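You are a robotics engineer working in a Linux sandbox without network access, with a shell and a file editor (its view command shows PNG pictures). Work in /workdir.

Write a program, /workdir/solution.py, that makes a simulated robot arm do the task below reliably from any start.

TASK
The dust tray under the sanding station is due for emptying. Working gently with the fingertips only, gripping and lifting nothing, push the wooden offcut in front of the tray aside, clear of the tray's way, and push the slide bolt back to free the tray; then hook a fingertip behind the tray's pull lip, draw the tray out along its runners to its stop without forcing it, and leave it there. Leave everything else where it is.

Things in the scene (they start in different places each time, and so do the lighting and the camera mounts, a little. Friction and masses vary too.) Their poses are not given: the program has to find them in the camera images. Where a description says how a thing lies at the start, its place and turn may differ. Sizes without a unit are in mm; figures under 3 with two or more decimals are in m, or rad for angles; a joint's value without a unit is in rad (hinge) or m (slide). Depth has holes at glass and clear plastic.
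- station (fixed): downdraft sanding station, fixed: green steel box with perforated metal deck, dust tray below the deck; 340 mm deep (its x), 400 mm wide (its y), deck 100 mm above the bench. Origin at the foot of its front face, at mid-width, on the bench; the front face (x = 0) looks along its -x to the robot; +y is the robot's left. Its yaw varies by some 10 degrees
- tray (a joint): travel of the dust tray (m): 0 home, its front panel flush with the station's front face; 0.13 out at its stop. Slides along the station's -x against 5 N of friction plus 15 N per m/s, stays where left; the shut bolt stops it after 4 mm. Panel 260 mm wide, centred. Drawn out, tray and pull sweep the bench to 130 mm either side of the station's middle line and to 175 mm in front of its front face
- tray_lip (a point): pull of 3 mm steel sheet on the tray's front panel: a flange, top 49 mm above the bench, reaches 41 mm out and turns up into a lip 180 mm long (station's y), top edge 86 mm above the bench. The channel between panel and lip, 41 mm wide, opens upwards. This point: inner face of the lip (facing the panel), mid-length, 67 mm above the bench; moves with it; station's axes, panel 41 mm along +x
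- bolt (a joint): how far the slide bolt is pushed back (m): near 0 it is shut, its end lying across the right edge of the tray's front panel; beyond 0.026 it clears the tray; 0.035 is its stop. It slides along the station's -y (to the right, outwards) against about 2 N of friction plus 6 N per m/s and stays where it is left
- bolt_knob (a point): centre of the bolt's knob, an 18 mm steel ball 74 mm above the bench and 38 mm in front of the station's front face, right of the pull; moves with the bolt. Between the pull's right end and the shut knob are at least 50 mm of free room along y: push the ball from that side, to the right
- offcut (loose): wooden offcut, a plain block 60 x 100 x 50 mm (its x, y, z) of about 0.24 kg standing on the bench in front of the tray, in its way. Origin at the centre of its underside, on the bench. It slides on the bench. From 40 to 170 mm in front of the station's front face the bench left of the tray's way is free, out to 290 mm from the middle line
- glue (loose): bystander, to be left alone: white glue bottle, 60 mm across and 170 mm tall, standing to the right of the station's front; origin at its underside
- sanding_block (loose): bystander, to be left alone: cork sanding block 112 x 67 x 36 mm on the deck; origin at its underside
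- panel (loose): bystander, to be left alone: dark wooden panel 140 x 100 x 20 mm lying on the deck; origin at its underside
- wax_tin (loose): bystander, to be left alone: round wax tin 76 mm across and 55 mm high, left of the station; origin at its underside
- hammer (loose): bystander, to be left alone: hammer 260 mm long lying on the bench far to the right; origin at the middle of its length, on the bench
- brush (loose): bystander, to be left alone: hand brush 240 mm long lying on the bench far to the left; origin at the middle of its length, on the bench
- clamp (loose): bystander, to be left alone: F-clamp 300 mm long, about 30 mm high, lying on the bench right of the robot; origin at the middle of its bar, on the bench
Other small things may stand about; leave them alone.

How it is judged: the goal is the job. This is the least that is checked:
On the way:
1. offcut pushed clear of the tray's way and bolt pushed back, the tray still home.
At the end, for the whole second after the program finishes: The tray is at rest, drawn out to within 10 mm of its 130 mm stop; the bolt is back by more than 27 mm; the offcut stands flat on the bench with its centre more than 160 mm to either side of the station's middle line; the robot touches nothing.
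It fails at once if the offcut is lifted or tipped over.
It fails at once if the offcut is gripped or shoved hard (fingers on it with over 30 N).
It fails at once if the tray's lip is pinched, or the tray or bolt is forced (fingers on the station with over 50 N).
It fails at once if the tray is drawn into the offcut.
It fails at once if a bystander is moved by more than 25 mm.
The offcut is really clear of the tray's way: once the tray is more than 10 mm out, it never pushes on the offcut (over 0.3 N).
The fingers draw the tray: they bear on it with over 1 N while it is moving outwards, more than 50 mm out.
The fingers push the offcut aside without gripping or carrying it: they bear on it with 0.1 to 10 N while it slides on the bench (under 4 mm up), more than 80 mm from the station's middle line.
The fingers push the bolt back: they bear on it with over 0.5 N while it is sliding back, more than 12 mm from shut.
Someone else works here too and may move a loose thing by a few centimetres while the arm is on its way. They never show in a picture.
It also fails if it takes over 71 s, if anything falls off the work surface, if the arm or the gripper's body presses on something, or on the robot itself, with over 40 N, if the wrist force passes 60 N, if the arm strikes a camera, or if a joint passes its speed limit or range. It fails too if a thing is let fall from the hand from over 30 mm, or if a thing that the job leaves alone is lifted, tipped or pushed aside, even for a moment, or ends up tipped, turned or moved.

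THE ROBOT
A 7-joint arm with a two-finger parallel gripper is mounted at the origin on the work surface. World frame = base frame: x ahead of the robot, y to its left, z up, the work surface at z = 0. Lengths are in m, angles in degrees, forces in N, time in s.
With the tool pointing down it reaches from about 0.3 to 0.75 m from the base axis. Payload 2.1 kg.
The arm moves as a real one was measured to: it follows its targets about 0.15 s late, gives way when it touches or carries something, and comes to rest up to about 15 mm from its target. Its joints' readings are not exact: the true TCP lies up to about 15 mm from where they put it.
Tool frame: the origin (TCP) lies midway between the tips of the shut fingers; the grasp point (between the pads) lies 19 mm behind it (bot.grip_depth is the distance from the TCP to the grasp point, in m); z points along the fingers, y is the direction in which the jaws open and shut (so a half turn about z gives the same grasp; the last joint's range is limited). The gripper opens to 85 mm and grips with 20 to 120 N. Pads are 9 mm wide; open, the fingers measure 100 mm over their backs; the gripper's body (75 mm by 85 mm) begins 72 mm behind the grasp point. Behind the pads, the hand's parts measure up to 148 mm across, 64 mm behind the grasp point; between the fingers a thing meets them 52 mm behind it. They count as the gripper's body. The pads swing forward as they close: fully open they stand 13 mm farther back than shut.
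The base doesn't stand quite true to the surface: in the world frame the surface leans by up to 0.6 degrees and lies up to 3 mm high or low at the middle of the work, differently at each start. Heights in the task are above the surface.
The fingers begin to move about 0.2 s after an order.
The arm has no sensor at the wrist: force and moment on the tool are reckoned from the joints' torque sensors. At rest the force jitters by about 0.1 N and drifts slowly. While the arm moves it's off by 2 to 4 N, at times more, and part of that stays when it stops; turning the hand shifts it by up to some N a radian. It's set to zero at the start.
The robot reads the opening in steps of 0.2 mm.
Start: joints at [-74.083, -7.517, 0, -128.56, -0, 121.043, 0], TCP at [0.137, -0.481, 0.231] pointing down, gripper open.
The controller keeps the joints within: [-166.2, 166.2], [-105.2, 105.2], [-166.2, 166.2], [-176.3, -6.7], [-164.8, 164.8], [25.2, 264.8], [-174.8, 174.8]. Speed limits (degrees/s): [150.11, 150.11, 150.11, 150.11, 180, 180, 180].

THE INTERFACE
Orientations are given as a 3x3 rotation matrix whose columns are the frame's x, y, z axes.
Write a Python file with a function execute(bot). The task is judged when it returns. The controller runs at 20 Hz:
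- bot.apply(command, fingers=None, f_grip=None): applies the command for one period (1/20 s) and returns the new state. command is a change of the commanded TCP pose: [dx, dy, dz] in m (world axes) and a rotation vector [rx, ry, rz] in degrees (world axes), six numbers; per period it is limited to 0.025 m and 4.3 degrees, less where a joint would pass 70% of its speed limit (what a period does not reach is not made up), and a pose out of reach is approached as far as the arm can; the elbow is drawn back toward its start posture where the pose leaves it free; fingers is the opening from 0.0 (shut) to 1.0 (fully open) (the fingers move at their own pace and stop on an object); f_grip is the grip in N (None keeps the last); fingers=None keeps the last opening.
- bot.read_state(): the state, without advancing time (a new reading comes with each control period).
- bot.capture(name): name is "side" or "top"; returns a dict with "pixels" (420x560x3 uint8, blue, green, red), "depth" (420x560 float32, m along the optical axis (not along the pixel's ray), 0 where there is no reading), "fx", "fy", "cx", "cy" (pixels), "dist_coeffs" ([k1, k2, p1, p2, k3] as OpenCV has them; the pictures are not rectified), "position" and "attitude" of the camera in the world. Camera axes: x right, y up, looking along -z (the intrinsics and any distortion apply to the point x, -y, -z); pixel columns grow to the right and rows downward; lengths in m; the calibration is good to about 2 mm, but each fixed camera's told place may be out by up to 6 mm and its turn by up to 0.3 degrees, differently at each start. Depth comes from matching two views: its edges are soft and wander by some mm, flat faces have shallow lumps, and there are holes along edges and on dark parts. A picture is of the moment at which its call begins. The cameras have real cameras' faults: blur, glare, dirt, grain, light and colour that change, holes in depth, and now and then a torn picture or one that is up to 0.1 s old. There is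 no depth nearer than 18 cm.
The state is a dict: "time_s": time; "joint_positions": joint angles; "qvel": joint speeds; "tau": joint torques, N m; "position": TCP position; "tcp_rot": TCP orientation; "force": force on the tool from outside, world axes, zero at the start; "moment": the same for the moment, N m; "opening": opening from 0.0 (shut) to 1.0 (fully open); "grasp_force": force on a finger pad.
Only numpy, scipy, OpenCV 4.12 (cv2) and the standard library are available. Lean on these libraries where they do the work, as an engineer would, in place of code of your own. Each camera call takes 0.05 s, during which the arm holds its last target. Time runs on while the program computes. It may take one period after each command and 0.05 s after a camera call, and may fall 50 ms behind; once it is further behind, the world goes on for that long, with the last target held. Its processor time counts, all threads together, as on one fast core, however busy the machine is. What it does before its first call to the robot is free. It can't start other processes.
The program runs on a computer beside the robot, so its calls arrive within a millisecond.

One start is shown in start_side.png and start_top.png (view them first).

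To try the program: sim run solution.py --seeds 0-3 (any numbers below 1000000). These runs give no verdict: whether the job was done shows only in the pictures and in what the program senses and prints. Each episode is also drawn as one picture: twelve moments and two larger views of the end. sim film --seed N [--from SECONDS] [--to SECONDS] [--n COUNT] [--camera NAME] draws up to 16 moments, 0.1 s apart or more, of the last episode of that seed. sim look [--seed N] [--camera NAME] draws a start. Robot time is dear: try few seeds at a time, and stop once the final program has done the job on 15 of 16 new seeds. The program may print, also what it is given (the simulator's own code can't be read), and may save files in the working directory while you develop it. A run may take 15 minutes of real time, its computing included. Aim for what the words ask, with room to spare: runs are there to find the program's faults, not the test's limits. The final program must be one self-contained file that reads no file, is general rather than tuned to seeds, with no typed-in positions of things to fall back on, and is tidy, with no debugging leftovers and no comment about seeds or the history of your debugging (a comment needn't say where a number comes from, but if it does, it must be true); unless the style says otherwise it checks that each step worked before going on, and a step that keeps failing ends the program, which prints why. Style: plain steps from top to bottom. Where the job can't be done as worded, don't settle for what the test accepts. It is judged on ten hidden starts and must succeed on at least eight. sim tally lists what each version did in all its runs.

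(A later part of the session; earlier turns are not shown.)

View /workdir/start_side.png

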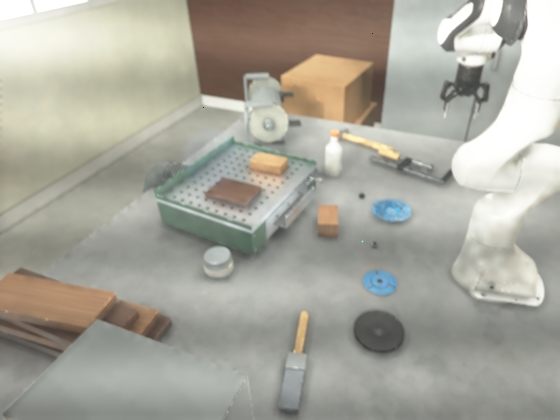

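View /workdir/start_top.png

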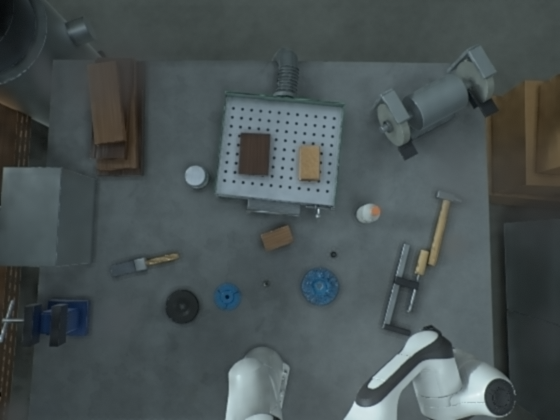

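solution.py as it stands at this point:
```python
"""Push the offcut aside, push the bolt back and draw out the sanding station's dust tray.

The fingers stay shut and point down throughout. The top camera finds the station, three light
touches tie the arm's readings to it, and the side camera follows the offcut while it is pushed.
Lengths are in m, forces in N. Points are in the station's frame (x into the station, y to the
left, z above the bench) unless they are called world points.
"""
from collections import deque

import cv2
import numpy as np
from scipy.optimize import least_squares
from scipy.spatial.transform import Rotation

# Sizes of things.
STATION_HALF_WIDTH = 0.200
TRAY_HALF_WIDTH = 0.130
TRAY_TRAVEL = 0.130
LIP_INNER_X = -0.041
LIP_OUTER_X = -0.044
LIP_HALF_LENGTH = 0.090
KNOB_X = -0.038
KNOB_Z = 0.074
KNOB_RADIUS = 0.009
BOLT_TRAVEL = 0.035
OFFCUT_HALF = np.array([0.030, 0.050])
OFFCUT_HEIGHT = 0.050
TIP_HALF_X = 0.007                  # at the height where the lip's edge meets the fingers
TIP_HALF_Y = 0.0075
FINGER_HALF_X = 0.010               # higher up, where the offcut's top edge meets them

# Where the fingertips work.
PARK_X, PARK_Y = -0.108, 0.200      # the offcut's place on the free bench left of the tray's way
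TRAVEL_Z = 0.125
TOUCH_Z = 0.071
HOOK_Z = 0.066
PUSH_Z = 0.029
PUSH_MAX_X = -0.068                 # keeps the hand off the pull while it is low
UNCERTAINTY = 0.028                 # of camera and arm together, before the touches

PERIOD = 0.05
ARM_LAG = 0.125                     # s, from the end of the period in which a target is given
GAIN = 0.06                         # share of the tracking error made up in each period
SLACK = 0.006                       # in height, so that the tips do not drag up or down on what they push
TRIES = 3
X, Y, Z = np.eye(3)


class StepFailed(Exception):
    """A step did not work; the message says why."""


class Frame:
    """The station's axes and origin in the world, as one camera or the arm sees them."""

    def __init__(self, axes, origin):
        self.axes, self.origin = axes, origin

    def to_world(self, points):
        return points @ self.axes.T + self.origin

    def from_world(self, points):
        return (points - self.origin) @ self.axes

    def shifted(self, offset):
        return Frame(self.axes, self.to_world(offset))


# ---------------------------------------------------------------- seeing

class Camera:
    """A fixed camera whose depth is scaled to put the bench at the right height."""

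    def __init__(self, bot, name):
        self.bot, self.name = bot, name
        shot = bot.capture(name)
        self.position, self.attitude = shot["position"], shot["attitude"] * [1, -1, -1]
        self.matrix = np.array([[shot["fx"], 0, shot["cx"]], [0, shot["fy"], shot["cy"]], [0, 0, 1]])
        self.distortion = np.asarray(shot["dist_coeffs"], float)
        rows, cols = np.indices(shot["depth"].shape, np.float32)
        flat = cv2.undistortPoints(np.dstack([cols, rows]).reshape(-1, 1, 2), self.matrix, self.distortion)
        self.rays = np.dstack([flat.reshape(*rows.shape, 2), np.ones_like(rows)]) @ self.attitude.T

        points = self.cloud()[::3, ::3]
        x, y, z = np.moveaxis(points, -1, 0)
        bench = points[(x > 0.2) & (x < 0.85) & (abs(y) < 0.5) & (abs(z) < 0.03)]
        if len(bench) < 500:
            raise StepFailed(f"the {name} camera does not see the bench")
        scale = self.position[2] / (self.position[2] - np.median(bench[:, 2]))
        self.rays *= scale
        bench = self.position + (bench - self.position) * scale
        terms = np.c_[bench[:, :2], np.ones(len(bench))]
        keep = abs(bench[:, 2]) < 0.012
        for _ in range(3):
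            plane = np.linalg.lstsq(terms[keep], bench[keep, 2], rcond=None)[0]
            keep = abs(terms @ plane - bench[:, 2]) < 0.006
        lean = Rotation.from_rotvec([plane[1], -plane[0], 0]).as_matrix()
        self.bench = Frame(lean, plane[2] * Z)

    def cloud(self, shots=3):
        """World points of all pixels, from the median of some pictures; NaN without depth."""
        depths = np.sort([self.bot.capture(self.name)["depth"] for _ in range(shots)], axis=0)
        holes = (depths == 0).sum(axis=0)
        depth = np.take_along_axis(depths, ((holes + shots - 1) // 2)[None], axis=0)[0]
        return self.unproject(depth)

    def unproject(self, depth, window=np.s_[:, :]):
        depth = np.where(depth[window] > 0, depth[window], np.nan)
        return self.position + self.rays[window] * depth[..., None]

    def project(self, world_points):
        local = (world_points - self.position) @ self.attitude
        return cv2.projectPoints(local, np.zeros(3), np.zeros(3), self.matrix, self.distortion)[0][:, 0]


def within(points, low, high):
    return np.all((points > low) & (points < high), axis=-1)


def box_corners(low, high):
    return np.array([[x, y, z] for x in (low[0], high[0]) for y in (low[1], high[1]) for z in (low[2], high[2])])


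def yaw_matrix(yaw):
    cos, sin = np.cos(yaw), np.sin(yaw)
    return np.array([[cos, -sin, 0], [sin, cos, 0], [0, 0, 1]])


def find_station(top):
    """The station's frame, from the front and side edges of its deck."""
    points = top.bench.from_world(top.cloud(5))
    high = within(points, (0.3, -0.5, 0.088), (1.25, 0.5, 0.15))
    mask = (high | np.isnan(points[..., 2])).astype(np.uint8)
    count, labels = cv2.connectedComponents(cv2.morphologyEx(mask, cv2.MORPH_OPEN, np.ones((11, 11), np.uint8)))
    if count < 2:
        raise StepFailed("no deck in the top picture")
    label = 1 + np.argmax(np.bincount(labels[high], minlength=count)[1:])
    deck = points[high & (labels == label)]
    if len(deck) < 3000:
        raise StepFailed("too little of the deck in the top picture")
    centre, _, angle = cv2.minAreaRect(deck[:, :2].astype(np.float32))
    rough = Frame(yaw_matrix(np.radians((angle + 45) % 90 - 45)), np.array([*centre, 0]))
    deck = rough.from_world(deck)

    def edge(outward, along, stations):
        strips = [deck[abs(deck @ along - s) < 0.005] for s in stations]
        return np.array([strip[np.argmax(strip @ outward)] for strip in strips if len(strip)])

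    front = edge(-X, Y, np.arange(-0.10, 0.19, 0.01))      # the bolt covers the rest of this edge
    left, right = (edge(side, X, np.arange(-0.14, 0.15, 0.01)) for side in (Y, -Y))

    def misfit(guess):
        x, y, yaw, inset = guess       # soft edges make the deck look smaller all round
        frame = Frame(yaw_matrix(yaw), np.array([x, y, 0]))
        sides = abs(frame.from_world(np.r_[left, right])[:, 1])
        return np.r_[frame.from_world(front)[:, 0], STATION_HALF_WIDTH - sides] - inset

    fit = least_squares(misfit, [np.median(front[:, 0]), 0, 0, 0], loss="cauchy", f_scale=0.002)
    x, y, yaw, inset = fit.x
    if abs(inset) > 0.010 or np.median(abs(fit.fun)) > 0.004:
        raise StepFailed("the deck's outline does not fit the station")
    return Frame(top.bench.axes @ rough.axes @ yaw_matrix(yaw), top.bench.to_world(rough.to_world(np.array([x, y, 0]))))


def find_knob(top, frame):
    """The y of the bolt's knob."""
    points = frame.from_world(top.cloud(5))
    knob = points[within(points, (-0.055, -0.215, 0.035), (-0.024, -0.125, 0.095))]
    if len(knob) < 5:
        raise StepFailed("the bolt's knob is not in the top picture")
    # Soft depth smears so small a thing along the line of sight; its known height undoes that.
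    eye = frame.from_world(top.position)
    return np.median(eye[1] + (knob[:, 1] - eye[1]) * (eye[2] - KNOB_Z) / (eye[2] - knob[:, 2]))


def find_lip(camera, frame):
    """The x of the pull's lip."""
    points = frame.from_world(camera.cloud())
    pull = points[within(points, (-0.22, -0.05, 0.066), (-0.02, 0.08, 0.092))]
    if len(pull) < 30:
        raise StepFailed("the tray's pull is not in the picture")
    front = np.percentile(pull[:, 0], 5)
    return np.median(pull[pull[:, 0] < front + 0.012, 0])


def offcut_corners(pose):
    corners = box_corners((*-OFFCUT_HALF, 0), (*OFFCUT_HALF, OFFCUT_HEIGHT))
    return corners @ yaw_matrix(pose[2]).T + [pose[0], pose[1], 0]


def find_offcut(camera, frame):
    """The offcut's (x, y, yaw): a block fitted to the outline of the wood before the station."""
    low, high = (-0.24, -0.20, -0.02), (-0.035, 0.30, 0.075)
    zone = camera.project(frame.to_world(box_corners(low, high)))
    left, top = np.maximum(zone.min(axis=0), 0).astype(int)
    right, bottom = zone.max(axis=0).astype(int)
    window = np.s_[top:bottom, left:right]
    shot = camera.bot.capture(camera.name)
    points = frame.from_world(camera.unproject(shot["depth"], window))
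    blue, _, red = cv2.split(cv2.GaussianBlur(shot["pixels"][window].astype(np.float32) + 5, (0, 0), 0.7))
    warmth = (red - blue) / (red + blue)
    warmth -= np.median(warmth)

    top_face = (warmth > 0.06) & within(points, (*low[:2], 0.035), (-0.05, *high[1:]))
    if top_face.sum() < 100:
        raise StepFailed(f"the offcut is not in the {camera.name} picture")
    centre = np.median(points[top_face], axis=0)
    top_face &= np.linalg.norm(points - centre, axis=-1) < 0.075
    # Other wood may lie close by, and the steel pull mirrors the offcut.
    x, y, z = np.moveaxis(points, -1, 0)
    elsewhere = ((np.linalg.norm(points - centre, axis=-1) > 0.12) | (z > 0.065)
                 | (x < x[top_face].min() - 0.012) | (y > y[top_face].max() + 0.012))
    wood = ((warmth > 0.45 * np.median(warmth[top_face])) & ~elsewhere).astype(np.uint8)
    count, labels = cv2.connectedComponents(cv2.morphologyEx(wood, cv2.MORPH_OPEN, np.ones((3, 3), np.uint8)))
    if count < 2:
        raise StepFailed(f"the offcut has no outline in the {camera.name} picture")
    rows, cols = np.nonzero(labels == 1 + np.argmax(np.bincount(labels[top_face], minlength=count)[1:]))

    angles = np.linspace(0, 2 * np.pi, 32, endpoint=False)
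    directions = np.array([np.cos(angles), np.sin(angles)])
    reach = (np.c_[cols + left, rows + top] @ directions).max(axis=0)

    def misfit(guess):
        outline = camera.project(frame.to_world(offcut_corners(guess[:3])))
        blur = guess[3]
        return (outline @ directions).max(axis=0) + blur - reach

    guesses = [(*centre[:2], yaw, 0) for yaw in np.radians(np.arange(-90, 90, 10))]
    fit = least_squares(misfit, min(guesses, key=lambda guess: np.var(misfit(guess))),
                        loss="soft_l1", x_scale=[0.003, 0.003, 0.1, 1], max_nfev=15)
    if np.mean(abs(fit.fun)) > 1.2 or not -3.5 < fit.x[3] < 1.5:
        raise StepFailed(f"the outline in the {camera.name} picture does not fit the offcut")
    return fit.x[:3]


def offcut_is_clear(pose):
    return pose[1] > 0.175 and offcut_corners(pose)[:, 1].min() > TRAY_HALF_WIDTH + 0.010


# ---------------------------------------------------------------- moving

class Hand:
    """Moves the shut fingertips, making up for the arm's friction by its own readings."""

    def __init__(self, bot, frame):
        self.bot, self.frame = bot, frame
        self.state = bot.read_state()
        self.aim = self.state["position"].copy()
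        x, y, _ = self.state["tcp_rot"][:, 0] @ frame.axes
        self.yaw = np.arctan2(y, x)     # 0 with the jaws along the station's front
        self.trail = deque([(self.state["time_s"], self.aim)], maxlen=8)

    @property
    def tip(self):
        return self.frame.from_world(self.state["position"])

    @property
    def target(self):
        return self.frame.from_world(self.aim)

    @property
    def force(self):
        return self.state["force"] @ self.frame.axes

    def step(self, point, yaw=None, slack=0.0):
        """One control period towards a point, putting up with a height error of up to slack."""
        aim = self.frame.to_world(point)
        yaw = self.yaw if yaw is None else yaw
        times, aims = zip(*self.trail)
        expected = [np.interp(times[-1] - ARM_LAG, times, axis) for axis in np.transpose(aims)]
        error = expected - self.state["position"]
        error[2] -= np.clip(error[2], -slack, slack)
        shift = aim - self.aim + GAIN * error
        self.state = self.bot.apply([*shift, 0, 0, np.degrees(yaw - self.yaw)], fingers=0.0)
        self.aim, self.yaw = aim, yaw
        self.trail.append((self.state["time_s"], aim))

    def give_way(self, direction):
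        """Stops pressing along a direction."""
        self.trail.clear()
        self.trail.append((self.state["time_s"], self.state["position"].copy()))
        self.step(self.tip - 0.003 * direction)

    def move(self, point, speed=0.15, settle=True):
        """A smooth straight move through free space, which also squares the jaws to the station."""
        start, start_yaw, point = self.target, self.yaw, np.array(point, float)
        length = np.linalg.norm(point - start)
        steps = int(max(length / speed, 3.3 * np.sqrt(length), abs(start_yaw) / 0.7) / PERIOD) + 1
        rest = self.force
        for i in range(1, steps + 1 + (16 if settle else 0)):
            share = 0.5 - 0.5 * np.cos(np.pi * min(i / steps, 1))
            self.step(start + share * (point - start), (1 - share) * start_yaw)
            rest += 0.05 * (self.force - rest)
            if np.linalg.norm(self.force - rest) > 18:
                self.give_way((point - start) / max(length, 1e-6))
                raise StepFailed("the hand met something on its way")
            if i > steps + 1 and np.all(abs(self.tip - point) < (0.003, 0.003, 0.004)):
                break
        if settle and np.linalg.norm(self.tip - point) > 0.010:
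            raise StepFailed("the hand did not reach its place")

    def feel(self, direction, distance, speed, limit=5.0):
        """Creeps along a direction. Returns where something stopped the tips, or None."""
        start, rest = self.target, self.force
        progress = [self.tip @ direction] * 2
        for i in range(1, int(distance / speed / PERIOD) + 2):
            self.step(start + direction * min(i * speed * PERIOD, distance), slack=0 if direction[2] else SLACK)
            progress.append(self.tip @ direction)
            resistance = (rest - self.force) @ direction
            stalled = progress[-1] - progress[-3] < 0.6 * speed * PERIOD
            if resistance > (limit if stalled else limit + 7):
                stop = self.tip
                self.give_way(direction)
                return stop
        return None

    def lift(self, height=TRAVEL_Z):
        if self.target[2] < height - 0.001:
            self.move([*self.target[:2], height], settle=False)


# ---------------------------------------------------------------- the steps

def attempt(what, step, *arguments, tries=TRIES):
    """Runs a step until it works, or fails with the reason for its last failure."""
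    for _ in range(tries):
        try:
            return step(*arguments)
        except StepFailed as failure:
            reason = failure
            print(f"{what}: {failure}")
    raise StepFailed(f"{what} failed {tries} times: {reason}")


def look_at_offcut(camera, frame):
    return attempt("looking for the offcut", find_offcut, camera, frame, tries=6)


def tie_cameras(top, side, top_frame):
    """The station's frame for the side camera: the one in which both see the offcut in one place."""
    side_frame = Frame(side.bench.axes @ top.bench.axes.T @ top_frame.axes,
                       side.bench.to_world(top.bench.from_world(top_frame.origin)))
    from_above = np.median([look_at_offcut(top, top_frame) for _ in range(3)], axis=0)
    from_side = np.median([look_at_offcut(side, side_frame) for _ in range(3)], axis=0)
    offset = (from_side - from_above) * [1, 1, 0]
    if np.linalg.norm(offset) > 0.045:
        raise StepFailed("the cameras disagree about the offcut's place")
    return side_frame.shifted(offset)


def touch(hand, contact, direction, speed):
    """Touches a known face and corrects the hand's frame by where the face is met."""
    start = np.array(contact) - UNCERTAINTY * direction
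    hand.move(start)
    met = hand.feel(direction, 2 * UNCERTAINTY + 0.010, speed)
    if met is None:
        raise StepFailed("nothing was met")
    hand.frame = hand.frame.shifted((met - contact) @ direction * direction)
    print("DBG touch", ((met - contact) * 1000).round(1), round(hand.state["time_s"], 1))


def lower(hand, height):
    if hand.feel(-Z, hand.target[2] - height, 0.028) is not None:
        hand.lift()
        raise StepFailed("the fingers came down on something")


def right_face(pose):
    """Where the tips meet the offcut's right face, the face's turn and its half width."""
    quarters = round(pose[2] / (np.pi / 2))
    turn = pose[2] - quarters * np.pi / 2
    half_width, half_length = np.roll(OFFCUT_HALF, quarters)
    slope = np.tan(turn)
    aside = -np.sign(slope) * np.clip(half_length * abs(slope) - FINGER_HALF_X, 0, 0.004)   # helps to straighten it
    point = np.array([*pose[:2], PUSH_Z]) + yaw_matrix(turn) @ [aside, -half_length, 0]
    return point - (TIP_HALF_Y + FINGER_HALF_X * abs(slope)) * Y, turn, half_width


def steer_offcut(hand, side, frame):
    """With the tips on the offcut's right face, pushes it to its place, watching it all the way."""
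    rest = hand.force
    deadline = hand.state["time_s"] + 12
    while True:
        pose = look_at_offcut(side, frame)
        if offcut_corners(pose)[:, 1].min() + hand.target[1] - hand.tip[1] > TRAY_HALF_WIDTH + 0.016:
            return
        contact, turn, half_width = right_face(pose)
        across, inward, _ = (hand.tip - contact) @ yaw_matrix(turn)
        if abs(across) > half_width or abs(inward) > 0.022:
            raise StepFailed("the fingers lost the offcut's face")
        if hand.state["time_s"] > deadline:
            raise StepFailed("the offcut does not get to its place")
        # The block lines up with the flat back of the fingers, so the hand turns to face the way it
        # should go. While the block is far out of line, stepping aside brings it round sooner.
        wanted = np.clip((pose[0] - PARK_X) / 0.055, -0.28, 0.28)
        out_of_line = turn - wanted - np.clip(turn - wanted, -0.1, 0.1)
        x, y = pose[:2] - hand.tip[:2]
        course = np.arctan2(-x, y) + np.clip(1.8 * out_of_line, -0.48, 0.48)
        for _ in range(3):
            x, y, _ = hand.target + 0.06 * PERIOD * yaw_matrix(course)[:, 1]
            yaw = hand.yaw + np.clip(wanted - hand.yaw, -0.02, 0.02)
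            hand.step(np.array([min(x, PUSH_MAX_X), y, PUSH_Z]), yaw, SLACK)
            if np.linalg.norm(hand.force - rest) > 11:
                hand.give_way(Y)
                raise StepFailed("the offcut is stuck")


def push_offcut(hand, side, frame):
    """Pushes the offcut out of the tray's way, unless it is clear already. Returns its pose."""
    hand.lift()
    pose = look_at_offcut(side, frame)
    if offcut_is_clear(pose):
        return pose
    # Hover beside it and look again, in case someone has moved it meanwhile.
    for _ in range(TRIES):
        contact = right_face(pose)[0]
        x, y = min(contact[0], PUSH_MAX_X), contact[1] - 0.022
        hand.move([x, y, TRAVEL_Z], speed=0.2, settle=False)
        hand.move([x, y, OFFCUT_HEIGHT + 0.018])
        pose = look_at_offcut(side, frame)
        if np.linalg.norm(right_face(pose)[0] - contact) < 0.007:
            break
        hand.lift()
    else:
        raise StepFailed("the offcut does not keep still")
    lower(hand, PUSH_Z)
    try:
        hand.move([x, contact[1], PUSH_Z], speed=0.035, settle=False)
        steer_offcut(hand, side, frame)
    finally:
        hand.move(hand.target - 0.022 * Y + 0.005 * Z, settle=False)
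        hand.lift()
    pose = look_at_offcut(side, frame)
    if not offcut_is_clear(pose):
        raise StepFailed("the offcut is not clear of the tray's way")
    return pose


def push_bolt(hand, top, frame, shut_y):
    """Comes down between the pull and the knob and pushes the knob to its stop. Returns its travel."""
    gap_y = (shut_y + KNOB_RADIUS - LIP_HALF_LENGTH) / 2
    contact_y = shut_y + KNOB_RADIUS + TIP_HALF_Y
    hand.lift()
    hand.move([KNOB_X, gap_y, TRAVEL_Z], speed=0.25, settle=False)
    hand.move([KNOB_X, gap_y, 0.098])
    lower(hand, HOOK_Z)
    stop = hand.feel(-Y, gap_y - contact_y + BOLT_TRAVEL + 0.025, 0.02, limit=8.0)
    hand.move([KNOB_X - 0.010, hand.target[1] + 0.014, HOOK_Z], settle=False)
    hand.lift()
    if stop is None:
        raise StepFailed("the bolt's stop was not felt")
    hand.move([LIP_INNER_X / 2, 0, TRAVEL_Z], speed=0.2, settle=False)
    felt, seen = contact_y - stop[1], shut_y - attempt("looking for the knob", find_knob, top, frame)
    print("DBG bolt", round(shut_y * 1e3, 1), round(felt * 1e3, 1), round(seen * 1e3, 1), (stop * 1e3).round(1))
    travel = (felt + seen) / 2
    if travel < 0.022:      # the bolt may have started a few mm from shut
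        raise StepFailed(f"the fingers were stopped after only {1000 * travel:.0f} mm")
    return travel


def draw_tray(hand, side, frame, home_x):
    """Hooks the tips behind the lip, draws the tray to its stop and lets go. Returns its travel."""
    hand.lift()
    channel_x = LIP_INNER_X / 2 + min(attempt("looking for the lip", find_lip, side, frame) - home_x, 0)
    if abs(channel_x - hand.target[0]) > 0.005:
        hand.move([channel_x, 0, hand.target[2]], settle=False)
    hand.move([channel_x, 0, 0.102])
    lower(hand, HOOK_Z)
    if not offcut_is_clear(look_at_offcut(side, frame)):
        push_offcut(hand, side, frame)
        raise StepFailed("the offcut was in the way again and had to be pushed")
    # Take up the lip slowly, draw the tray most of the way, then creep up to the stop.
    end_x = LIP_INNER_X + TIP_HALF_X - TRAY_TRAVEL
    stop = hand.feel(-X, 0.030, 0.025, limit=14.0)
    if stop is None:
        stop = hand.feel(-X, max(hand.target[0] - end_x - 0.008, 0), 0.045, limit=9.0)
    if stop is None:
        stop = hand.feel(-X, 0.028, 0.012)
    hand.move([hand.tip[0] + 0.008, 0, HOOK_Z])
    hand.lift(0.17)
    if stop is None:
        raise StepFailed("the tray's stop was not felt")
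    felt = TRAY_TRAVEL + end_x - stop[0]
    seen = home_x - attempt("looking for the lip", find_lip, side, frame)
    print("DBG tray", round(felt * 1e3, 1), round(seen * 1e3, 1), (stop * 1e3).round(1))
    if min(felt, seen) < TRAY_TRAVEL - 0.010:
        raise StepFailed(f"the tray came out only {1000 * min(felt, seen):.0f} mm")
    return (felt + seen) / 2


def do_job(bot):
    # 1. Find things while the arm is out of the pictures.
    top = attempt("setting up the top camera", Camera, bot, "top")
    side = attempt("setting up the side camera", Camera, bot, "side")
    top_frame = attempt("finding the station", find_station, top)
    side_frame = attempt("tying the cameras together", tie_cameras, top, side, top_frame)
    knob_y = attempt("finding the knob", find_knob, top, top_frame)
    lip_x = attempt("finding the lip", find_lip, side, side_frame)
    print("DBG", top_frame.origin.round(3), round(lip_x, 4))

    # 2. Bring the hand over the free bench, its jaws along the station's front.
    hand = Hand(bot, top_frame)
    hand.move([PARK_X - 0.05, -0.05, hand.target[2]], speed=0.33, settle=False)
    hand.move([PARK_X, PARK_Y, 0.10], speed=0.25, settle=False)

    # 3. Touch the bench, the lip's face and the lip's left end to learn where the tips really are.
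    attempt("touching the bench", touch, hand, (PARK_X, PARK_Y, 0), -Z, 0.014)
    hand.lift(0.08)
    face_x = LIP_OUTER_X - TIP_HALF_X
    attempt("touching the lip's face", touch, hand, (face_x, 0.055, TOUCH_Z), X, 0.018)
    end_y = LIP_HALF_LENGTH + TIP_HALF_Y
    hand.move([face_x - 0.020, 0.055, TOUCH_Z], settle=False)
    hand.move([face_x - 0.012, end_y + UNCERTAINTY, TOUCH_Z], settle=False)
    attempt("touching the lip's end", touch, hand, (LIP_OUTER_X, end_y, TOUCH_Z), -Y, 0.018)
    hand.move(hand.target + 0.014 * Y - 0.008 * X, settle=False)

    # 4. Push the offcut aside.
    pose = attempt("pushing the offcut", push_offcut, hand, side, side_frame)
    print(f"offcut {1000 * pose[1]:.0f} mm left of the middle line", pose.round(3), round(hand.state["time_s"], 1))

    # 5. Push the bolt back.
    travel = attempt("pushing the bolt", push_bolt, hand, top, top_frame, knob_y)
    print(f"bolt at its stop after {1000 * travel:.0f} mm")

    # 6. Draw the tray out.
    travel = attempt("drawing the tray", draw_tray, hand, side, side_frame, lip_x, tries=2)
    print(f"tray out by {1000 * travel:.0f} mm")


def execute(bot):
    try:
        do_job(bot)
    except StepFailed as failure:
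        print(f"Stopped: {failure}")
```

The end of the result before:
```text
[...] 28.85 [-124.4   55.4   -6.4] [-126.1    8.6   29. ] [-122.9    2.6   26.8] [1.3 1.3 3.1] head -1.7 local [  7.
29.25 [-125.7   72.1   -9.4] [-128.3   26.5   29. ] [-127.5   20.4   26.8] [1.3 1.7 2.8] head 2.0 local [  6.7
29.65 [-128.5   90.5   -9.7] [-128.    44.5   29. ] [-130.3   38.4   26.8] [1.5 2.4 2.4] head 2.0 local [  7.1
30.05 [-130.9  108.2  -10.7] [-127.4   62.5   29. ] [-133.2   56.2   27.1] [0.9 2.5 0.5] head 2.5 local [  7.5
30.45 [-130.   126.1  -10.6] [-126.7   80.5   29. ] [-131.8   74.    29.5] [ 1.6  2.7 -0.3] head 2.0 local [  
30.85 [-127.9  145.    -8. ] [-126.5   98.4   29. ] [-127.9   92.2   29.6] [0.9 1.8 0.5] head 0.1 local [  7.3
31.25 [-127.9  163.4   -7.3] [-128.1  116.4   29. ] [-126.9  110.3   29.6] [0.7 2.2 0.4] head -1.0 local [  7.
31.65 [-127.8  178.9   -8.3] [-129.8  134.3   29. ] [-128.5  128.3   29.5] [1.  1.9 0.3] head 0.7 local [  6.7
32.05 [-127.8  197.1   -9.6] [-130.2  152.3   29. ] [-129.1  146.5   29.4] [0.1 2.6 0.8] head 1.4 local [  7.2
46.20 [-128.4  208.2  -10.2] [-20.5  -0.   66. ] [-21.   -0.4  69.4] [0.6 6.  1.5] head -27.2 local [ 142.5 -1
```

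```bash
cd /workdir; python3 - <<'E'
import re
s=open('solution.py').read()
s=''.join(l for l in s.splitlines(True) if 'DBG' not in l)
def rep(a,b):
    global s
    assert s.count(a)==1,a
    s=s.replace(a,b)
rep('''print(f"offcut {1000 * pose[1]:.0f} mm left of the middle line", pose.round(3), round(hand.state["time_s"], 1))''','''print(f"offcut {1000 * pose[1]:.0f} mm left of the middle line, {-1000 * pose[0]:.0f} mm before the station")''')
rep("PARK_X, PARK_Y = -0.108, 0.200      # the offcut's place on the free bench left of the tray's way","PARK_X, PARK_Y = -0.108, 0.200      # middle of the free bench left of the tray's way")
rep('''        for _ in range(3):
            x, y, _ = hand.target + 0.06 * PERIOD * yaw_matrix(course)[:, 1]''','''        for _ in range(3):
            x, y = hand.target[:2] + 0.06 * PERIOD * yaw_matrix(course)[:2, 1]''')
rep('''        if offcut_corners(pose)[:, 1].min() + hand.target[1] - hand.tip[1] > TRAY_HALF_WIDTH + 0.016:
''','''        still_to_come = hand.target[1] - hand.tip[1]
        if offcut_corners(pose)[:, 1].min() + still_to_come > TRAY_HALF_WIDTH + 0.016:
''')
rep('''    hand = Hand(bot, top_frame)
    hand.move([PARK_X - 0.05, -0.05, hand.target[2]], speed=0.33, settle=False)
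''','''    hand = Hand(bot, top_frame)
    hand.move([PARK_X - 0.05, -0.05, hand.target[2]], speed=0.33, settle=False)
''')
rep('"""A fixed camera whose depth is scaled to put the bench at the right height."""','"""A fixed camera, its depth scaled to put the bench at the right height, and the bench\'s plane."""')
rep("def edge(outward, along, stations):","def edge(outward, along, places):")
rep("for s in stations]","for s in places]")
rep('''def lower(hand, height):
''','''def lower(hand, height):
    """Brings the tips down slowly where nothing should be in their way."""
''')
rep('''    fit = least_squares(misfit, min(guesses''','''    fit = least_squares(misfit, min(guesses''')
rep('''    angles = np.linspace(0''','''    # Outlines are compared by how far they reach in each direction of the picture.
    angles = np.linspace(0''')
open('solution.py','w').write(s)
E
cat solution.py; sim run solution.py --seeds 200-203
```

```text
"""Push the offcut aside, push the bolt back and draw out the sanding station's dust tray.

The fingers stay shut and point down throughout. The top camera finds the station, three light
touches tie the arm's readings to it, and the side camera follows the offcut while it is pushed.
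Lengths are in m, forces in N. Points are in the station's frame (x into the station, y to the
left, z above the bench) unless they are called world points.
"""
from collections import deque

import cv2
import numpy as np
from scipy.optimize import least_squares
from scipy.spatial.transform import Rotation

# Sizes of things.
STATION_HALF_WIDTH = 0.200
TRAY_HALF_WIDTH = 0.130
TRAY_TRAVEL = 0.130
LIP_INNER_X = -0.041
LIP_OUTER_X = -0.044
LIP_HALF_LENGTH = 0.090
KNOB_X = -0.038
KNOB_Z = 0.074
KNOB_RADIUS = 0.009
BOLT_TRAVEL = 0.035
OFFCUT_HALF = np.array([0.030, 0.050])
OFFCUT_HEIGHT = 0.050
TIP_HALF_X = 0.007                  # at the height where the lip's edge meets the fingers
TIP_HALF_Y = 0.0075
FINGER_HALF_X = 0.010               # higher up, where the offcut's top edge meets them

# Where the fingertips work.
PARK_X, PARK_Y = -0.108, 0.200      # middle of the free bench left of the tray's way
TRAVEL_Z = 0.125
TOUCH_Z = 0.071
HOOK_Z = 0.066
PUSH_Z = 0.029
PUSH_MAX_X = -0.068                 # keeps the hand off the pull while it is low
UNCERTAINTY = 0.028                 # of camera and arm together, before the touches

PERIOD = 0.05
ARM_LAG = 0.125                     # s, from the end of the period in which a target is given
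GAIN = 0.06                         # share of the tracking error made up in each period
SLACK = 0.006                       # in height, so that the tips do not drag up or down on what they push
TRIES = 3
X, Y, Z = np.eye(3)


class StepFailed(Exception):
    """A step did not work; the message says why."""


class Frame:
    """The station's axes and origin in the world, as one camera or the arm sees them."""

    def __init__(self, axes, origin):
        self.axes, self.origin = axes, origin

    def to_world(self, points):
        return points @ self.axes.T + self.origin

    def from_world(self, points):
        return (points - self.origin) @ self.axes

    def shifted(self, offset):
        return Frame(self.axes, self.to_world(offset))


# ---------------------------------------------------------------- seeing

class Camera:
    """A fixed camera, its depth scaled to put the bench at the right height, and the bench's plane."""

    def __init__(self, bot, name):
        self.bot, self.name = bot, name
        shot = bot.capture(name)
        self.position, self.attitude = shot["position"], shot["attitude"] * [1, -1, -1]
        self.matrix = np.array([[shot["fx"], 0, shot["cx"]], [0, shot["fy"], shot["cy"]], [0, 0, 1]])
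        self.distortion = np.asarray(shot["dist_coeffs"], float)
        rows, cols = np.indices(shot["depth"].shape, np.float32)
        flat = cv2.undistortPoints(np.dstack([cols, rows]).reshape(-1, 1, 2), self.matrix, self.distortion)
        self.rays = np.dstack([flat.reshape(*rows.shape, 2), np.ones_like(rows)]) @ self.attitude.T

        points = self.cloud()[::3, ::3]
        x, y, z = np.moveaxis(points, -1, 0)
        bench = points[(x > 0.2) & (x < 0.85) & (abs(y) < 0.5) & (abs(z) < 0.03)]
        if len(bench) < 500:
            raise StepFailed(f"the {name} camera does not see the bench")
        scale = self.position[2] / (self.position[2] - np.median(bench[:, 2]))
        self.rays *= scale
        bench = self.position + (bench - self.position) * scale
        terms = np.c_[bench[:, :2], np.ones(len(bench))]
        keep = abs(bench[:, 2]) < 0.012
        for _ in range(3):
            plane = np.linalg.lstsq(terms[keep], bench[keep, 2], rcond=None)[0]
            keep = abs(terms @ plane - bench[:, 2]) < 0.006
        lean = Rotation.from_rotvec([plane[1], -plane[0], 0]).as_matrix()
        self.bench = Frame(lean, plane[2] * Z)

    def cloud(self, shots=3):
        """World points of all pixels, from the median of some pictures; NaN without depth."""
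        depths = np.sort([self.bot.capture(self.name)["depth"] for _ in range(shots)], axis=0)
        holes = (depths == 0).sum(axis=0)
        depth = np.take_along_axis(depths, ((holes + shots - 1) // 2)[None], axis=0)[0]
        return self.unproject(depth)

    def unproject(self, depth, window=np.s_[:, :]):
        depth = np.where(depth[window] > 0, depth[window], np.nan)
        return self.position + self.rays[window] * depth[..., None]

    def project(self, world_points):
        local = (world_points - self.position) @ self.attitude
        return cv2.projectPoints(local, np.zeros(3), np.zeros(3), self.matrix, self.distortion)[0][:, 0]


def within(points, low, high):
    return np.all((points > low) & (points < high), axis=-1)


def box_corners(low, high):
    return np.array([[x, y, z] for x in (low[0], high[0]) for y in (low[1], high[1]) for z in (low[2], high[2])])


def yaw_matrix(yaw):
    cos, sin = np.cos(yaw), np.sin(yaw)
    return np.array([[cos, -sin, 0], [sin, cos, 0], [0, 0, 1]])


def find_station(top):
    """The station's frame, from the front and side edges of its deck."""
    points = top.bench.from_world(top.cloud(5))
    high = within(points, (0.3, -0.5, 0.088), (1.25, 0.5, 0.15))
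    mask = (high | np.isnan(points[..., 2])).astype(np.uint8)
    count, labels = cv2.connectedComponents(cv2.morphologyEx(mask, cv2.MORPH_OPEN, np.ones((11, 11), np.uint8)))
    if count < 2:
        raise StepFailed("no deck in the top picture")
    label = 1 + np.argmax(np.bincount(labels[high], minlength=count)[1:])
    deck = points[high & (labels == label)]
    if len(deck) < 3000:
        raise StepFailed("too little of the deck in the top picture")
    centre, _, angle = cv2.minAreaRect(deck[:, :2].astype(np.float32))
    rough = Frame(yaw_matrix(np.radians((angle + 45) % 90 - 45)), np.array([*centre, 0]))
    deck = rough.from_world(deck)

    def edge(outward, along, places):
        strips = [deck[abs(deck @ along - s) < 0.005] for s in places]
        return np.array([strip[np.argmax(strip @ outward)] for strip in strips if len(strip)])

    front = edge(-X, Y, np.arange(-0.10, 0.19, 0.01))      # the bolt covers the rest of this edge
    left, right = (edge(side, X, np.arange(-0.14, 0.15, 0.01)) for side in (Y, -Y))

    def misfit(guess):
        x, y, yaw, inset = guess       # soft edges make the deck look smaller all round
        frame = Frame(yaw_matrix(yaw), np.array([x, y, 0]))
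        sides = abs(frame.from_world(np.r_[left, right])[:, 1])
        return np.r_[frame.from_world(front)[:, 0], STATION_HALF_WIDTH - sides] - inset

    fit = least_squares(misfit, [np.median(front[:, 0]), 0, 0, 0], loss="cauchy", f_scale=0.002)
    x, y, yaw, inset = fit.x
    if abs(inset) > 0.010 or np.median(abs(fit.fun)) > 0.004:
        raise StepFailed("the deck's outline does not fit the station")
    return Frame(top.bench.axes @ rough.axes @ yaw_matrix(yaw), top.bench.to_world(rough.to_world(np.array([x, y, 0]))))


def find_knob(top, frame):
    """The y of the bolt's knob."""
    points = frame.from_world(top.cloud(5))
    knob = points[within(points, (-0.055, -0.215, 0.035), (-0.024, -0.125, 0.095))]
    if len(knob) < 5:
        raise StepFailed("the bolt's knob is not in the top picture")
    # Soft depth smears so small a thing along the line of sight; its known height undoes that.
    eye = frame.from_world(top.position)
    return np.median(eye[1] + (knob[:, 1] - eye[1]) * (eye[2] - KNOB_Z) / (eye[2] - knob[:, 2]))


def find_lip(camera, frame):
    """The x of the pull's lip."""
    points = frame.from_world(camera.cloud())
    pull = points[within(points, (-0.22, -0.05, 0.066), (-0.02, 0.08, 0.092))]
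    if len(pull) < 30:
        raise StepFailed("the tray's pull is not in the picture")
    front = np.percentile(pull[:, 0], 5)
    return np.median(pull[pull[:, 0] < front + 0.012, 0])


def offcut_corners(pose):
    corners = box_corners((*-OFFCUT_HALF, 0), (*OFFCUT_HALF, OFFCUT_HEIGHT))
    return corners @ yaw_matrix(pose[2]).T + [pose[0], pose[1], 0]


def find_offcut(camera, frame):
    """The offcut's (x, y, yaw): a block fitted to the outline of the wood before the station."""
    low, high = (-0.24, -0.20, -0.02), (-0.035, 0.30, 0.075)
    zone = camera.project(frame.to_world(box_corners(low, high)))
    left, top = np.maximum(zone.min(axis=0), 0).astype(int)
    right, bottom = zone.max(axis=0).astype(int)
    window = np.s_[top:bottom, left:right]
    shot = camera.bot.capture(camera.name)
    points = frame.from_world(camera.unproject(shot["depth"], window))
    blue, _, red = cv2.split(cv2.GaussianBlur(shot["pixels"][window].astype(np.float32) + 5, (0, 0), 0.7))
    warmth = (red - blue) / (red + blue)
    warmth -= np.median(warmth)

    top_face = (warmth > 0.06) & within(points, (*low[:2], 0.035), (-0.05, *high[1:]))
    if top_face.sum() < 100:
        raise StepFailed(f"the offcut is not in the {camera.name} picture")
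    centre = np.median(points[top_face], axis=0)
    top_face &= np.linalg.norm(points - centre, axis=-1) < 0.075
    # Other wood may lie close by, and the steel pull mirrors the offcut.
    x, y, z = np.moveaxis(points, -1, 0)
    elsewhere = ((np.linalg.norm(points - centre, axis=-1) > 0.12) | (z > 0.065)
                 | (x < x[top_face].min() - 0.012) | (y > y[top_face].max() + 0.012))
    wood = ((warmth > 0.45 * np.median(warmth[top_face])) & ~elsewhere).astype(np.uint8)
    count, labels = cv2.connectedComponents(cv2.morphologyEx(wood, cv2.MORPH_OPEN, np.ones((3, 3), np.uint8)))
    if count < 2:
        raise StepFailed(f"the offcut has no outline in the {camera.name} picture")
    rows, cols = np.nonzero(labels == 1 + np.argmax(np.bincount(labels[top_face], minlength=count)[1:]))

    # Outlines are compared by how far they reach in each direction of the picture.
    angles = np.linspace(0, 2 * np.pi, 32, endpoint=False)
    directions = np.array([np.cos(angles), np.sin(angles)])
    reach = (np.c_[cols + left, rows + top] @ directions).max(axis=0)

    def misfit(guess):
        outline = camera.project(frame.to_world(offcut_corners(guess[:3])))
        blur = guess[3]
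        return (outline @ directions).max(axis=0) + blur - reach

    guesses = [(*centre[:2], yaw, 0) for yaw in np.radians(np.arange(-90, 90, 10))]
    fit = least_squares(misfit, min(guesses, key=lambda guess: np.var(misfit(guess))),
                        loss="soft_l1", x_scale=[0.003, 0.003, 0.1, 1], max_nfev=15)
    if np.mean(abs(fit.fun)) > 1.2 or not -3.5 < fit.x[3] < 1.5:
        raise StepFailed(f"the outline in the {camera.name} picture does not fit the offcut")
    return fit.x[:3]


def offcut_is_clear(pose):
    return pose[1] > 0.175 and offcut_corners(pose)[:, 1].min() > TRAY_HALF_WIDTH + 0.010


# ---------------------------------------------------------------- moving

class Hand:
    """Moves the shut fingertips, making up for the arm's friction by its own readings."""

    def __init__(self, bot, frame):
        self.bot, self.frame = bot, frame
        self.state = bot.read_state()
        self.aim = self.state["position"].copy()
        x, y, _ = self.state["tcp_rot"][:, 0] @ frame.axes
        self.yaw = np.arctan2(y, x)     # 0 with the jaws along the station's front
        self.trail = deque([(self.state["time_s"], self.aim)], maxlen=8)

    @property
    def tip(self):
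        return self.frame.from_world(self.state["position"])

    @property
    def target(self):
        return self.frame.from_world(self.aim)

    @property
    def force(self):
        return self.state["force"] @ self.frame.axes

    def step(self, point, yaw=None, slack=0.0):
        """One control period towards a point, putting up with a height error of up to slack."""
        aim = self.frame.to_world(point)
        yaw = self.yaw if yaw is None else yaw
        times, aims = zip(*self.trail)
        expected = [np.interp(times[-1] - ARM_LAG, times, axis) for axis in np.transpose(aims)]
        error = expected - self.state["position"]
        error[2] -= np.clip(error[2], -slack, slack)
        shift = aim - self.aim + GAIN * error
        self.state = self.bot.apply([*shift, 0, 0, np.degrees(yaw - self.yaw)], fingers=0.0)
        self.aim, self.yaw = aim, yaw
        self.trail.append((self.state["time_s"], aim))

    def give_way(self, direction):
        """Stops pressing along a direction."""
        self.trail.clear()
        self.trail.append((self.state["time_s"], self.state["position"].copy()))
        self.step(self.tip - 0.003 * direction)

    def move(self, point, speed=0.15, settle=True):
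        """A smooth straight move through free space, which also squares the jaws to the station."""
        start, start_yaw, point = self.target, self.yaw, np.array(point, float)
        length = np.linalg.norm(point - start)
        steps = int(max(length / speed, 3.3 * np.sqrt(length), abs(start_yaw) / 0.7) / PERIOD) + 1
        rest = self.force
        for i in range(1, steps + 1 + (16 if settle else 0)):
            share = 0.5 - 0.5 * np.cos(np.pi * min(i / steps, 1))
            self.step(start + share * (point - start), (1 - share) * start_yaw)
            rest += 0.05 * (self.force - rest)
            if np.linalg.norm(self.force - rest) > 18:
                self.give_way((point - start) / max(length, 1e-6))
                raise StepFailed("the hand met something on its way")
            if i > steps + 1 and np.all(abs(self.tip - point) < (0.003, 0.003, 0.004)):
                break
        if settle and np.linalg.norm(self.tip - point) > 0.010:
            raise StepFailed("the hand did not reach its place")

    def feel(self, direction, distance, speed, limit=5.0):
        """Creeps along a direction. Returns where something stopped the tips, or None."""
        start, rest = self.target, self.force
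        progress = [self.tip @ direction] * 2
        for i in range(1, int(distance / speed / PERIOD) + 2):
            self.step(start + direction * min(i * speed * PERIOD, distance), slack=0 if direction[2] else SLACK)
            progress.append(self.tip @ direction)
            resistance = (rest - self.force) @ direction
            stalled = progress[-1] - progress[-3] < 0.6 * speed * PERIOD
            if resistance > (limit if stalled else limit + 7):
                stop = self.tip
                self.give_way(direction)
                return stop
        return None

    def lift(self, height=TRAVEL_Z):
        if self.target[2] < height - 0.001:
            self.move([*self.target[:2], height], settle=False)


# ---------------------------------------------------------------- the steps

def attempt(what, step, *arguments, tries=TRIES):
    """Runs a step until it works, or fails with the reason for its last failure."""
    for _ in range(tries):
        try:
            return step(*arguments)
        except StepFailed as failure:
            reason = failure
            print(f"{what}: {failure}")
    raise StepFailed(f"{what} failed {tries} times: {reason}")


def look_at_offcut(camera, frame):
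    return attempt("looking for the offcut", find_offcut, camera, frame, tries=6)


def tie_cameras(top, side, top_frame):
    """The station's frame for the side camera: the one in which both see the offcut in one place."""
    side_frame = Frame(side.bench.axes @ top.bench.axes.T @ top_frame.axes,
                       side.bench.to_world(top.bench.from_world(top_frame.origin)))
    from_above = np.median([look_at_offcut(top, top_frame) for _ in range(3)], axis=0)
    from_side = np.median([look_at_offcut(side, side_frame) for _ in range(3)], axis=0)
    offset = (from_side - from_above) * [1, 1, 0]
    if np.linalg.norm(offset) > 0.045:
        raise StepFailed("the cameras disagree about the offcut's place")
    return side_frame.shifted(offset)


def touch(hand, contact, direction, speed):
    """Touches a known face and corrects the hand's frame by where the face is met."""
    start = np.array(contact) - UNCERTAINTY * direction
    hand.move(start)
    met = hand.feel(direction, 2 * UNCERTAINTY + 0.010, speed)
    if met is None:
        raise StepFailed("nothing was met")
    hand.frame = hand.frame.shifted((met - contact) @ direction * direction)


def lower(hand, height):
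    """Brings the tips down slowly where nothing should be in their way."""
    if hand.feel(-Z, hand.target[2] - height, 0.028) is not None:
        hand.lift()
        raise StepFailed("the fingers came down on something")


def right_face(pose):
    """Where the tips meet the offcut's right face, the face's turn and its half width."""
    quarters = round(pose[2] / (np.pi / 2))
    turn = pose[2] - quarters * np.pi / 2
    half_width, half_length = np.roll(OFFCUT_HALF, quarters)
    slope = np.tan(turn)
    aside = -np.sign(slope) * np.clip(half_length * abs(slope) - FINGER_HALF_X, 0, 0.004)   # helps to straighten it
    point = np.array([*pose[:2], PUSH_Z]) + yaw_matrix(turn) @ [aside, -half_length, 0]
    return point - (TIP_HALF_Y + FINGER_HALF_X * abs(slope)) * Y, turn, half_width


def steer_offcut(hand, side, frame):
    """With the tips on the offcut's right face, pushes it to its place, watching it all the way."""
    rest = hand.force
    deadline = hand.state["time_s"] + 12
    while True:
        pose = look_at_offcut(side, frame)
        still_to_come = hand.target[1] - hand.tip[1]
        if offcut_corners(pose)[:, 1].min() + still_to_come > TRAY_HALF_WIDTH + 0.016:
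            return
        contact, turn, half_width = right_face(pose)
        across, inward, _ = (hand.tip - contact) @ yaw_matrix(turn)
        if abs(across) > half_width or abs(inward) > 0.022:
            raise StepFailed("the fingers lost the offcut's face")
        if hand.state["time_s"] > deadline:
            raise StepFailed("the offcut does not get to its place")
        # The block lines up with the flat back of the fingers, so the hand turns to face the way it
        # should go. While the block is far out of line, stepping aside brings it round sooner.
        wanted = np.clip((pose[0] - PARK_X) / 0.055, -0.28, 0.28)
        out_of_line = turn - wanted - np.clip(turn - wanted, -0.1, 0.1)
        x, y = pose[:2] - hand.tip[:2]
        course = np.arctan2(-x, y) + np.clip(1.8 * out_of_line, -0.48, 0.48)
        for _ in range(3):
            x, y = hand.target[:2] + 0.06 * PERIOD * yaw_matrix(course)[:2, 1]
            yaw = hand.yaw + np.clip(wanted - hand.yaw, -0.02, 0.02)
            hand.step(np.array([min(x, PUSH_MAX_X), y, PUSH_Z]), yaw, SLACK)
            if np.linalg.norm(hand.force - rest) > 11:
                hand.give_way(Y)
                raise StepFailed("the offcut is stuck")


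def push_offcut(hand, side, frame):
    """Pushes the offcut out of the tray's way, unless it is clear already. Returns its pose."""
    hand.lift()
    pose = look_at_offcut(side, frame)
    if offcut_is_clear(pose):
        return pose
    # Hover beside it and look again, in case someone has moved it meanwhile.
    for _ in range(TRIES):
        contact = right_face(pose)[0]
        x, y = min(contact[0], PUSH_MAX_X), contact[1] - 0.022
        hand.move([x, y, TRAVEL_Z], speed=0.2, settle=False)
        hand.move([x, y, OFFCUT_HEIGHT + 0.018])
        pose = look_at_offcut(side, frame)
        if np.linalg.norm(right_face(pose)[0] - contact) < 0.007:
            break
        hand.lift()
    else:
        raise StepFailed("the offcut does not keep still")
    lower(hand, PUSH_Z)
    try:
        hand.move([x, contact[1], PUSH_Z], speed=0.035, settle=False)
        steer_offcut(hand, side, frame)
    finally:
        hand.move(hand.target - 0.022 * Y + 0.005 * Z, settle=False)
        hand.lift()
    pose = look_at_offcut(side, frame)
    if not offcut_is_clear(pose):
        raise StepFailed("the offcut is not clear of the tray's way")
    return pose


def push_bolt(hand, top, frame, shut_y):
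    """Comes down between the pull and the knob and pushes the knob to its stop. Returns its travel."""
    gap_y = (shut_y + KNOB_RADIUS - LIP_HALF_LENGTH) / 2
    contact_y = shut_y + KNOB_RADIUS + TIP_HALF_Y
    hand.lift()
    hand.move([KNOB_X, gap_y, TRAVEL_Z], speed=0.25, settle=False)
    hand.move([KNOB_X, gap_y, 0.098])
    lower(hand, HOOK_Z)
    stop = hand.feel(-Y, gap_y - contact_y + BOLT_TRAVEL + 0.025, 0.02, limit=8.0)
    hand.move([KNOB_X - 0.010, hand.target[1] + 0.014, HOOK_Z], settle=False)
    hand.lift()
    if stop is None:
        raise StepFailed("the bolt's stop was not felt")
    hand.move([LIP_INNER_X / 2, 0, TRAVEL_Z], speed=0.2, settle=False)
    felt, seen = contact_y - stop[1], shut_y - attempt("looking for the knob", find_knob, top, frame)
    travel = (felt + seen) / 2
    if travel < 0.022:      # the bolt may have started a few mm from shut
        raise StepFailed(f"the fingers were stopped after only {1000 * travel:.0f} mm")
    return travel


def draw_tray(hand, side, frame, home_x):
    """Hooks the tips behind the lip, draws the tray to its stop and lets go. Returns its travel."""
    hand.lift()
    channel_x = LIP_INNER_X / 2 + min(attempt("looking for the lip", find_lip, side, frame) - home_x, 0)
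    if abs(channel_x - hand.target[0]) > 0.005:
        hand.move([channel_x, 0, hand.target[2]], settle=False)
    hand.move([channel_x, 0, 0.102])
    lower(hand, HOOK_Z)
    if not offcut_is_clear(look_at_offcut(side, frame)):
        push_offcut(hand, side, frame)
        raise StepFailed("the offcut was in the way again and had to be pushed")
    # Take up the lip slowly, draw the tray most of the way, then creep up to the stop.
    end_x = LIP_INNER_X + TIP_HALF_X - TRAY_TRAVEL
    stop = hand.feel(-X, 0.030, 0.025, limit=14.0)
    if stop is None:
        stop = hand.feel(-X, max(hand.target[0] - end_x - 0.008, 0), 0.045, limit=9.0)
    if stop is None:
        stop = hand.feel(-X, 0.028, 0.012)
    hand.move([hand.tip[0] + 0.008, 0, HOOK_Z])
    hand.lift(0.17)
    if stop is None:
        raise StepFailed("the tray's stop was not felt")
    felt = TRAY_TRAVEL + end_x - stop[0]
    seen = home_x - attempt("looking for the lip", find_lip, side, frame)
    if min(felt, seen) < TRAY_TRAVEL - 0.010:
        raise StepFailed(f"the tray came out only {1000 * min(felt, seen):.0f} mm")
    return (felt + seen) / 2


def do_job(bot):
    # 1. Find things while the arm is out of the pictures.
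    top = attempt("setting up the top camera", Camera, bot, "top")
    side = attempt("setting up the side camera", Camera, bot, "side")
    top_frame = attempt("finding the station", find_station, top)
    side_frame = attempt("tying the cameras together", tie_cameras, top, side, top_frame)
    knob_y = attempt("finding the knob", find_knob, top, top_frame)
    lip_x = attempt("finding the lip", find_lip, side, side_frame)

    # 2. Bring the hand over the free bench, its jaws along the station's front.
    hand = Hand(bot, top_frame)
    hand.move([PARK_X - 0.05, -0.05, hand.target[2]], speed=0.33, settle=False)
    hand.move([PARK_X, PARK_Y, 0.10], speed=0.25, settle=False)

    # 3. Touch the bench, the lip's face and the lip's left end to learn where the tips really are.
    attempt("touching the bench", touch, hand, (PARK_X, PARK_Y, 0), -Z, 0.014)
    hand.lift(0.08)
    face_x = LIP_OUTER_X - TIP_HALF_X
    attempt("touching the lip's face", touch, hand, (face_x, 0.055, TOUCH_Z), X, 0.018)
    end_y = LIP_HALF_LENGTH + TIP_HALF_Y
    hand.move([face_x - 0.020, 0.055, TOUCH_Z], settle=False)
    hand.move([face_x - 0.012, end_y + UNCERTAINTY, TOUCH_Z], settle=False)
    attempt("touching the lip's end", touch, hand, (LIP_OUTER_X, end_y, TOUCH_Z), -Y, 0.018)
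    hand.move(hand.target + 0.014 * Y - 0.008 * X, settle=False)

    # 4. Push the offcut aside.
    pose = attempt("pushing the offcut", push_offcut, hand, side, side_frame)
    print(f"offcut {1000 * pose[1]:.0f} mm left of the middle line, {-1000 * pose[0]:.0f} mm before the station")

    # 5. Push the bolt back.
    travel = attempt("pushing the bolt", push_bolt, hand, top, top_frame, knob_y)
    print(f"bolt at its stop after {1000 * travel:.0f} mm")

    # 6. Draw the tray out.
    travel = attempt("drawing the tray", draw_tray, hand, side, side_frame, lip_x, tries=2)
    print(f"tray out by {1000 * travel:.0f} mm")


def execute(bot):
    try:
        do_job(bot)
    except StepFailed as failure:
        print(f"Stopped: {failure}")
seed 200: ran (51.9 s)
  peaks (forces smoothed over 0.04 s; joint_speed as a share of its limit): {'wrist_N': 13.14, 'joint_speed': 0.31}
  printed:
    offcut 205 mm left of the middle line, 119 mm before the station
    bolt at its stop after 29 mm
    tray out by 128 mm
seed 201: ran (53.25 s)
  peaks (forces smoothed over 0.04 s; joint_speed as a share of its limit): {'wrist_N': 12.91, 'joint_speed': 0.24}
  printed:
    offcut 206 mm left of the middle line, 110 mm before the station
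    bolt at its stop after 33 mm
    tray out by 129 mm
seed 202: ran (51.65 s)
  peaks (forces smoothed over 0.04 s; joint_speed as a share of its limit): {'wrist_N': 13.24, 'joint_speed': 0.23}
  printed:
    offcut 213 mm left of the middle line, 121 mm before the station
    bolt at its stop after 34 mm
    tray out by 127 mm
seed 203: ran (52.4 s)
  peaks (forces smoothed over 0.04 s; joint_speed as a share of its limit): {'wrist_N': 15.83, 'joint_speed': 0.24}
  printed:
    offcut 207 mm left of the middle line, 110 mm before the station
    bolt at its stop after 37 mm
    tray out by 130 mm
seed 200 drawn, picture: /workdir/pics/film_60_200.png
seed 201 drawn, picture: /workdir/pics/film_60_201.png
seed 202 drawn, picture: /workdir/pics/film_60_202.png
seed 203 drawn, picture: /workdir/pics/film_60_203.png
4 run
```

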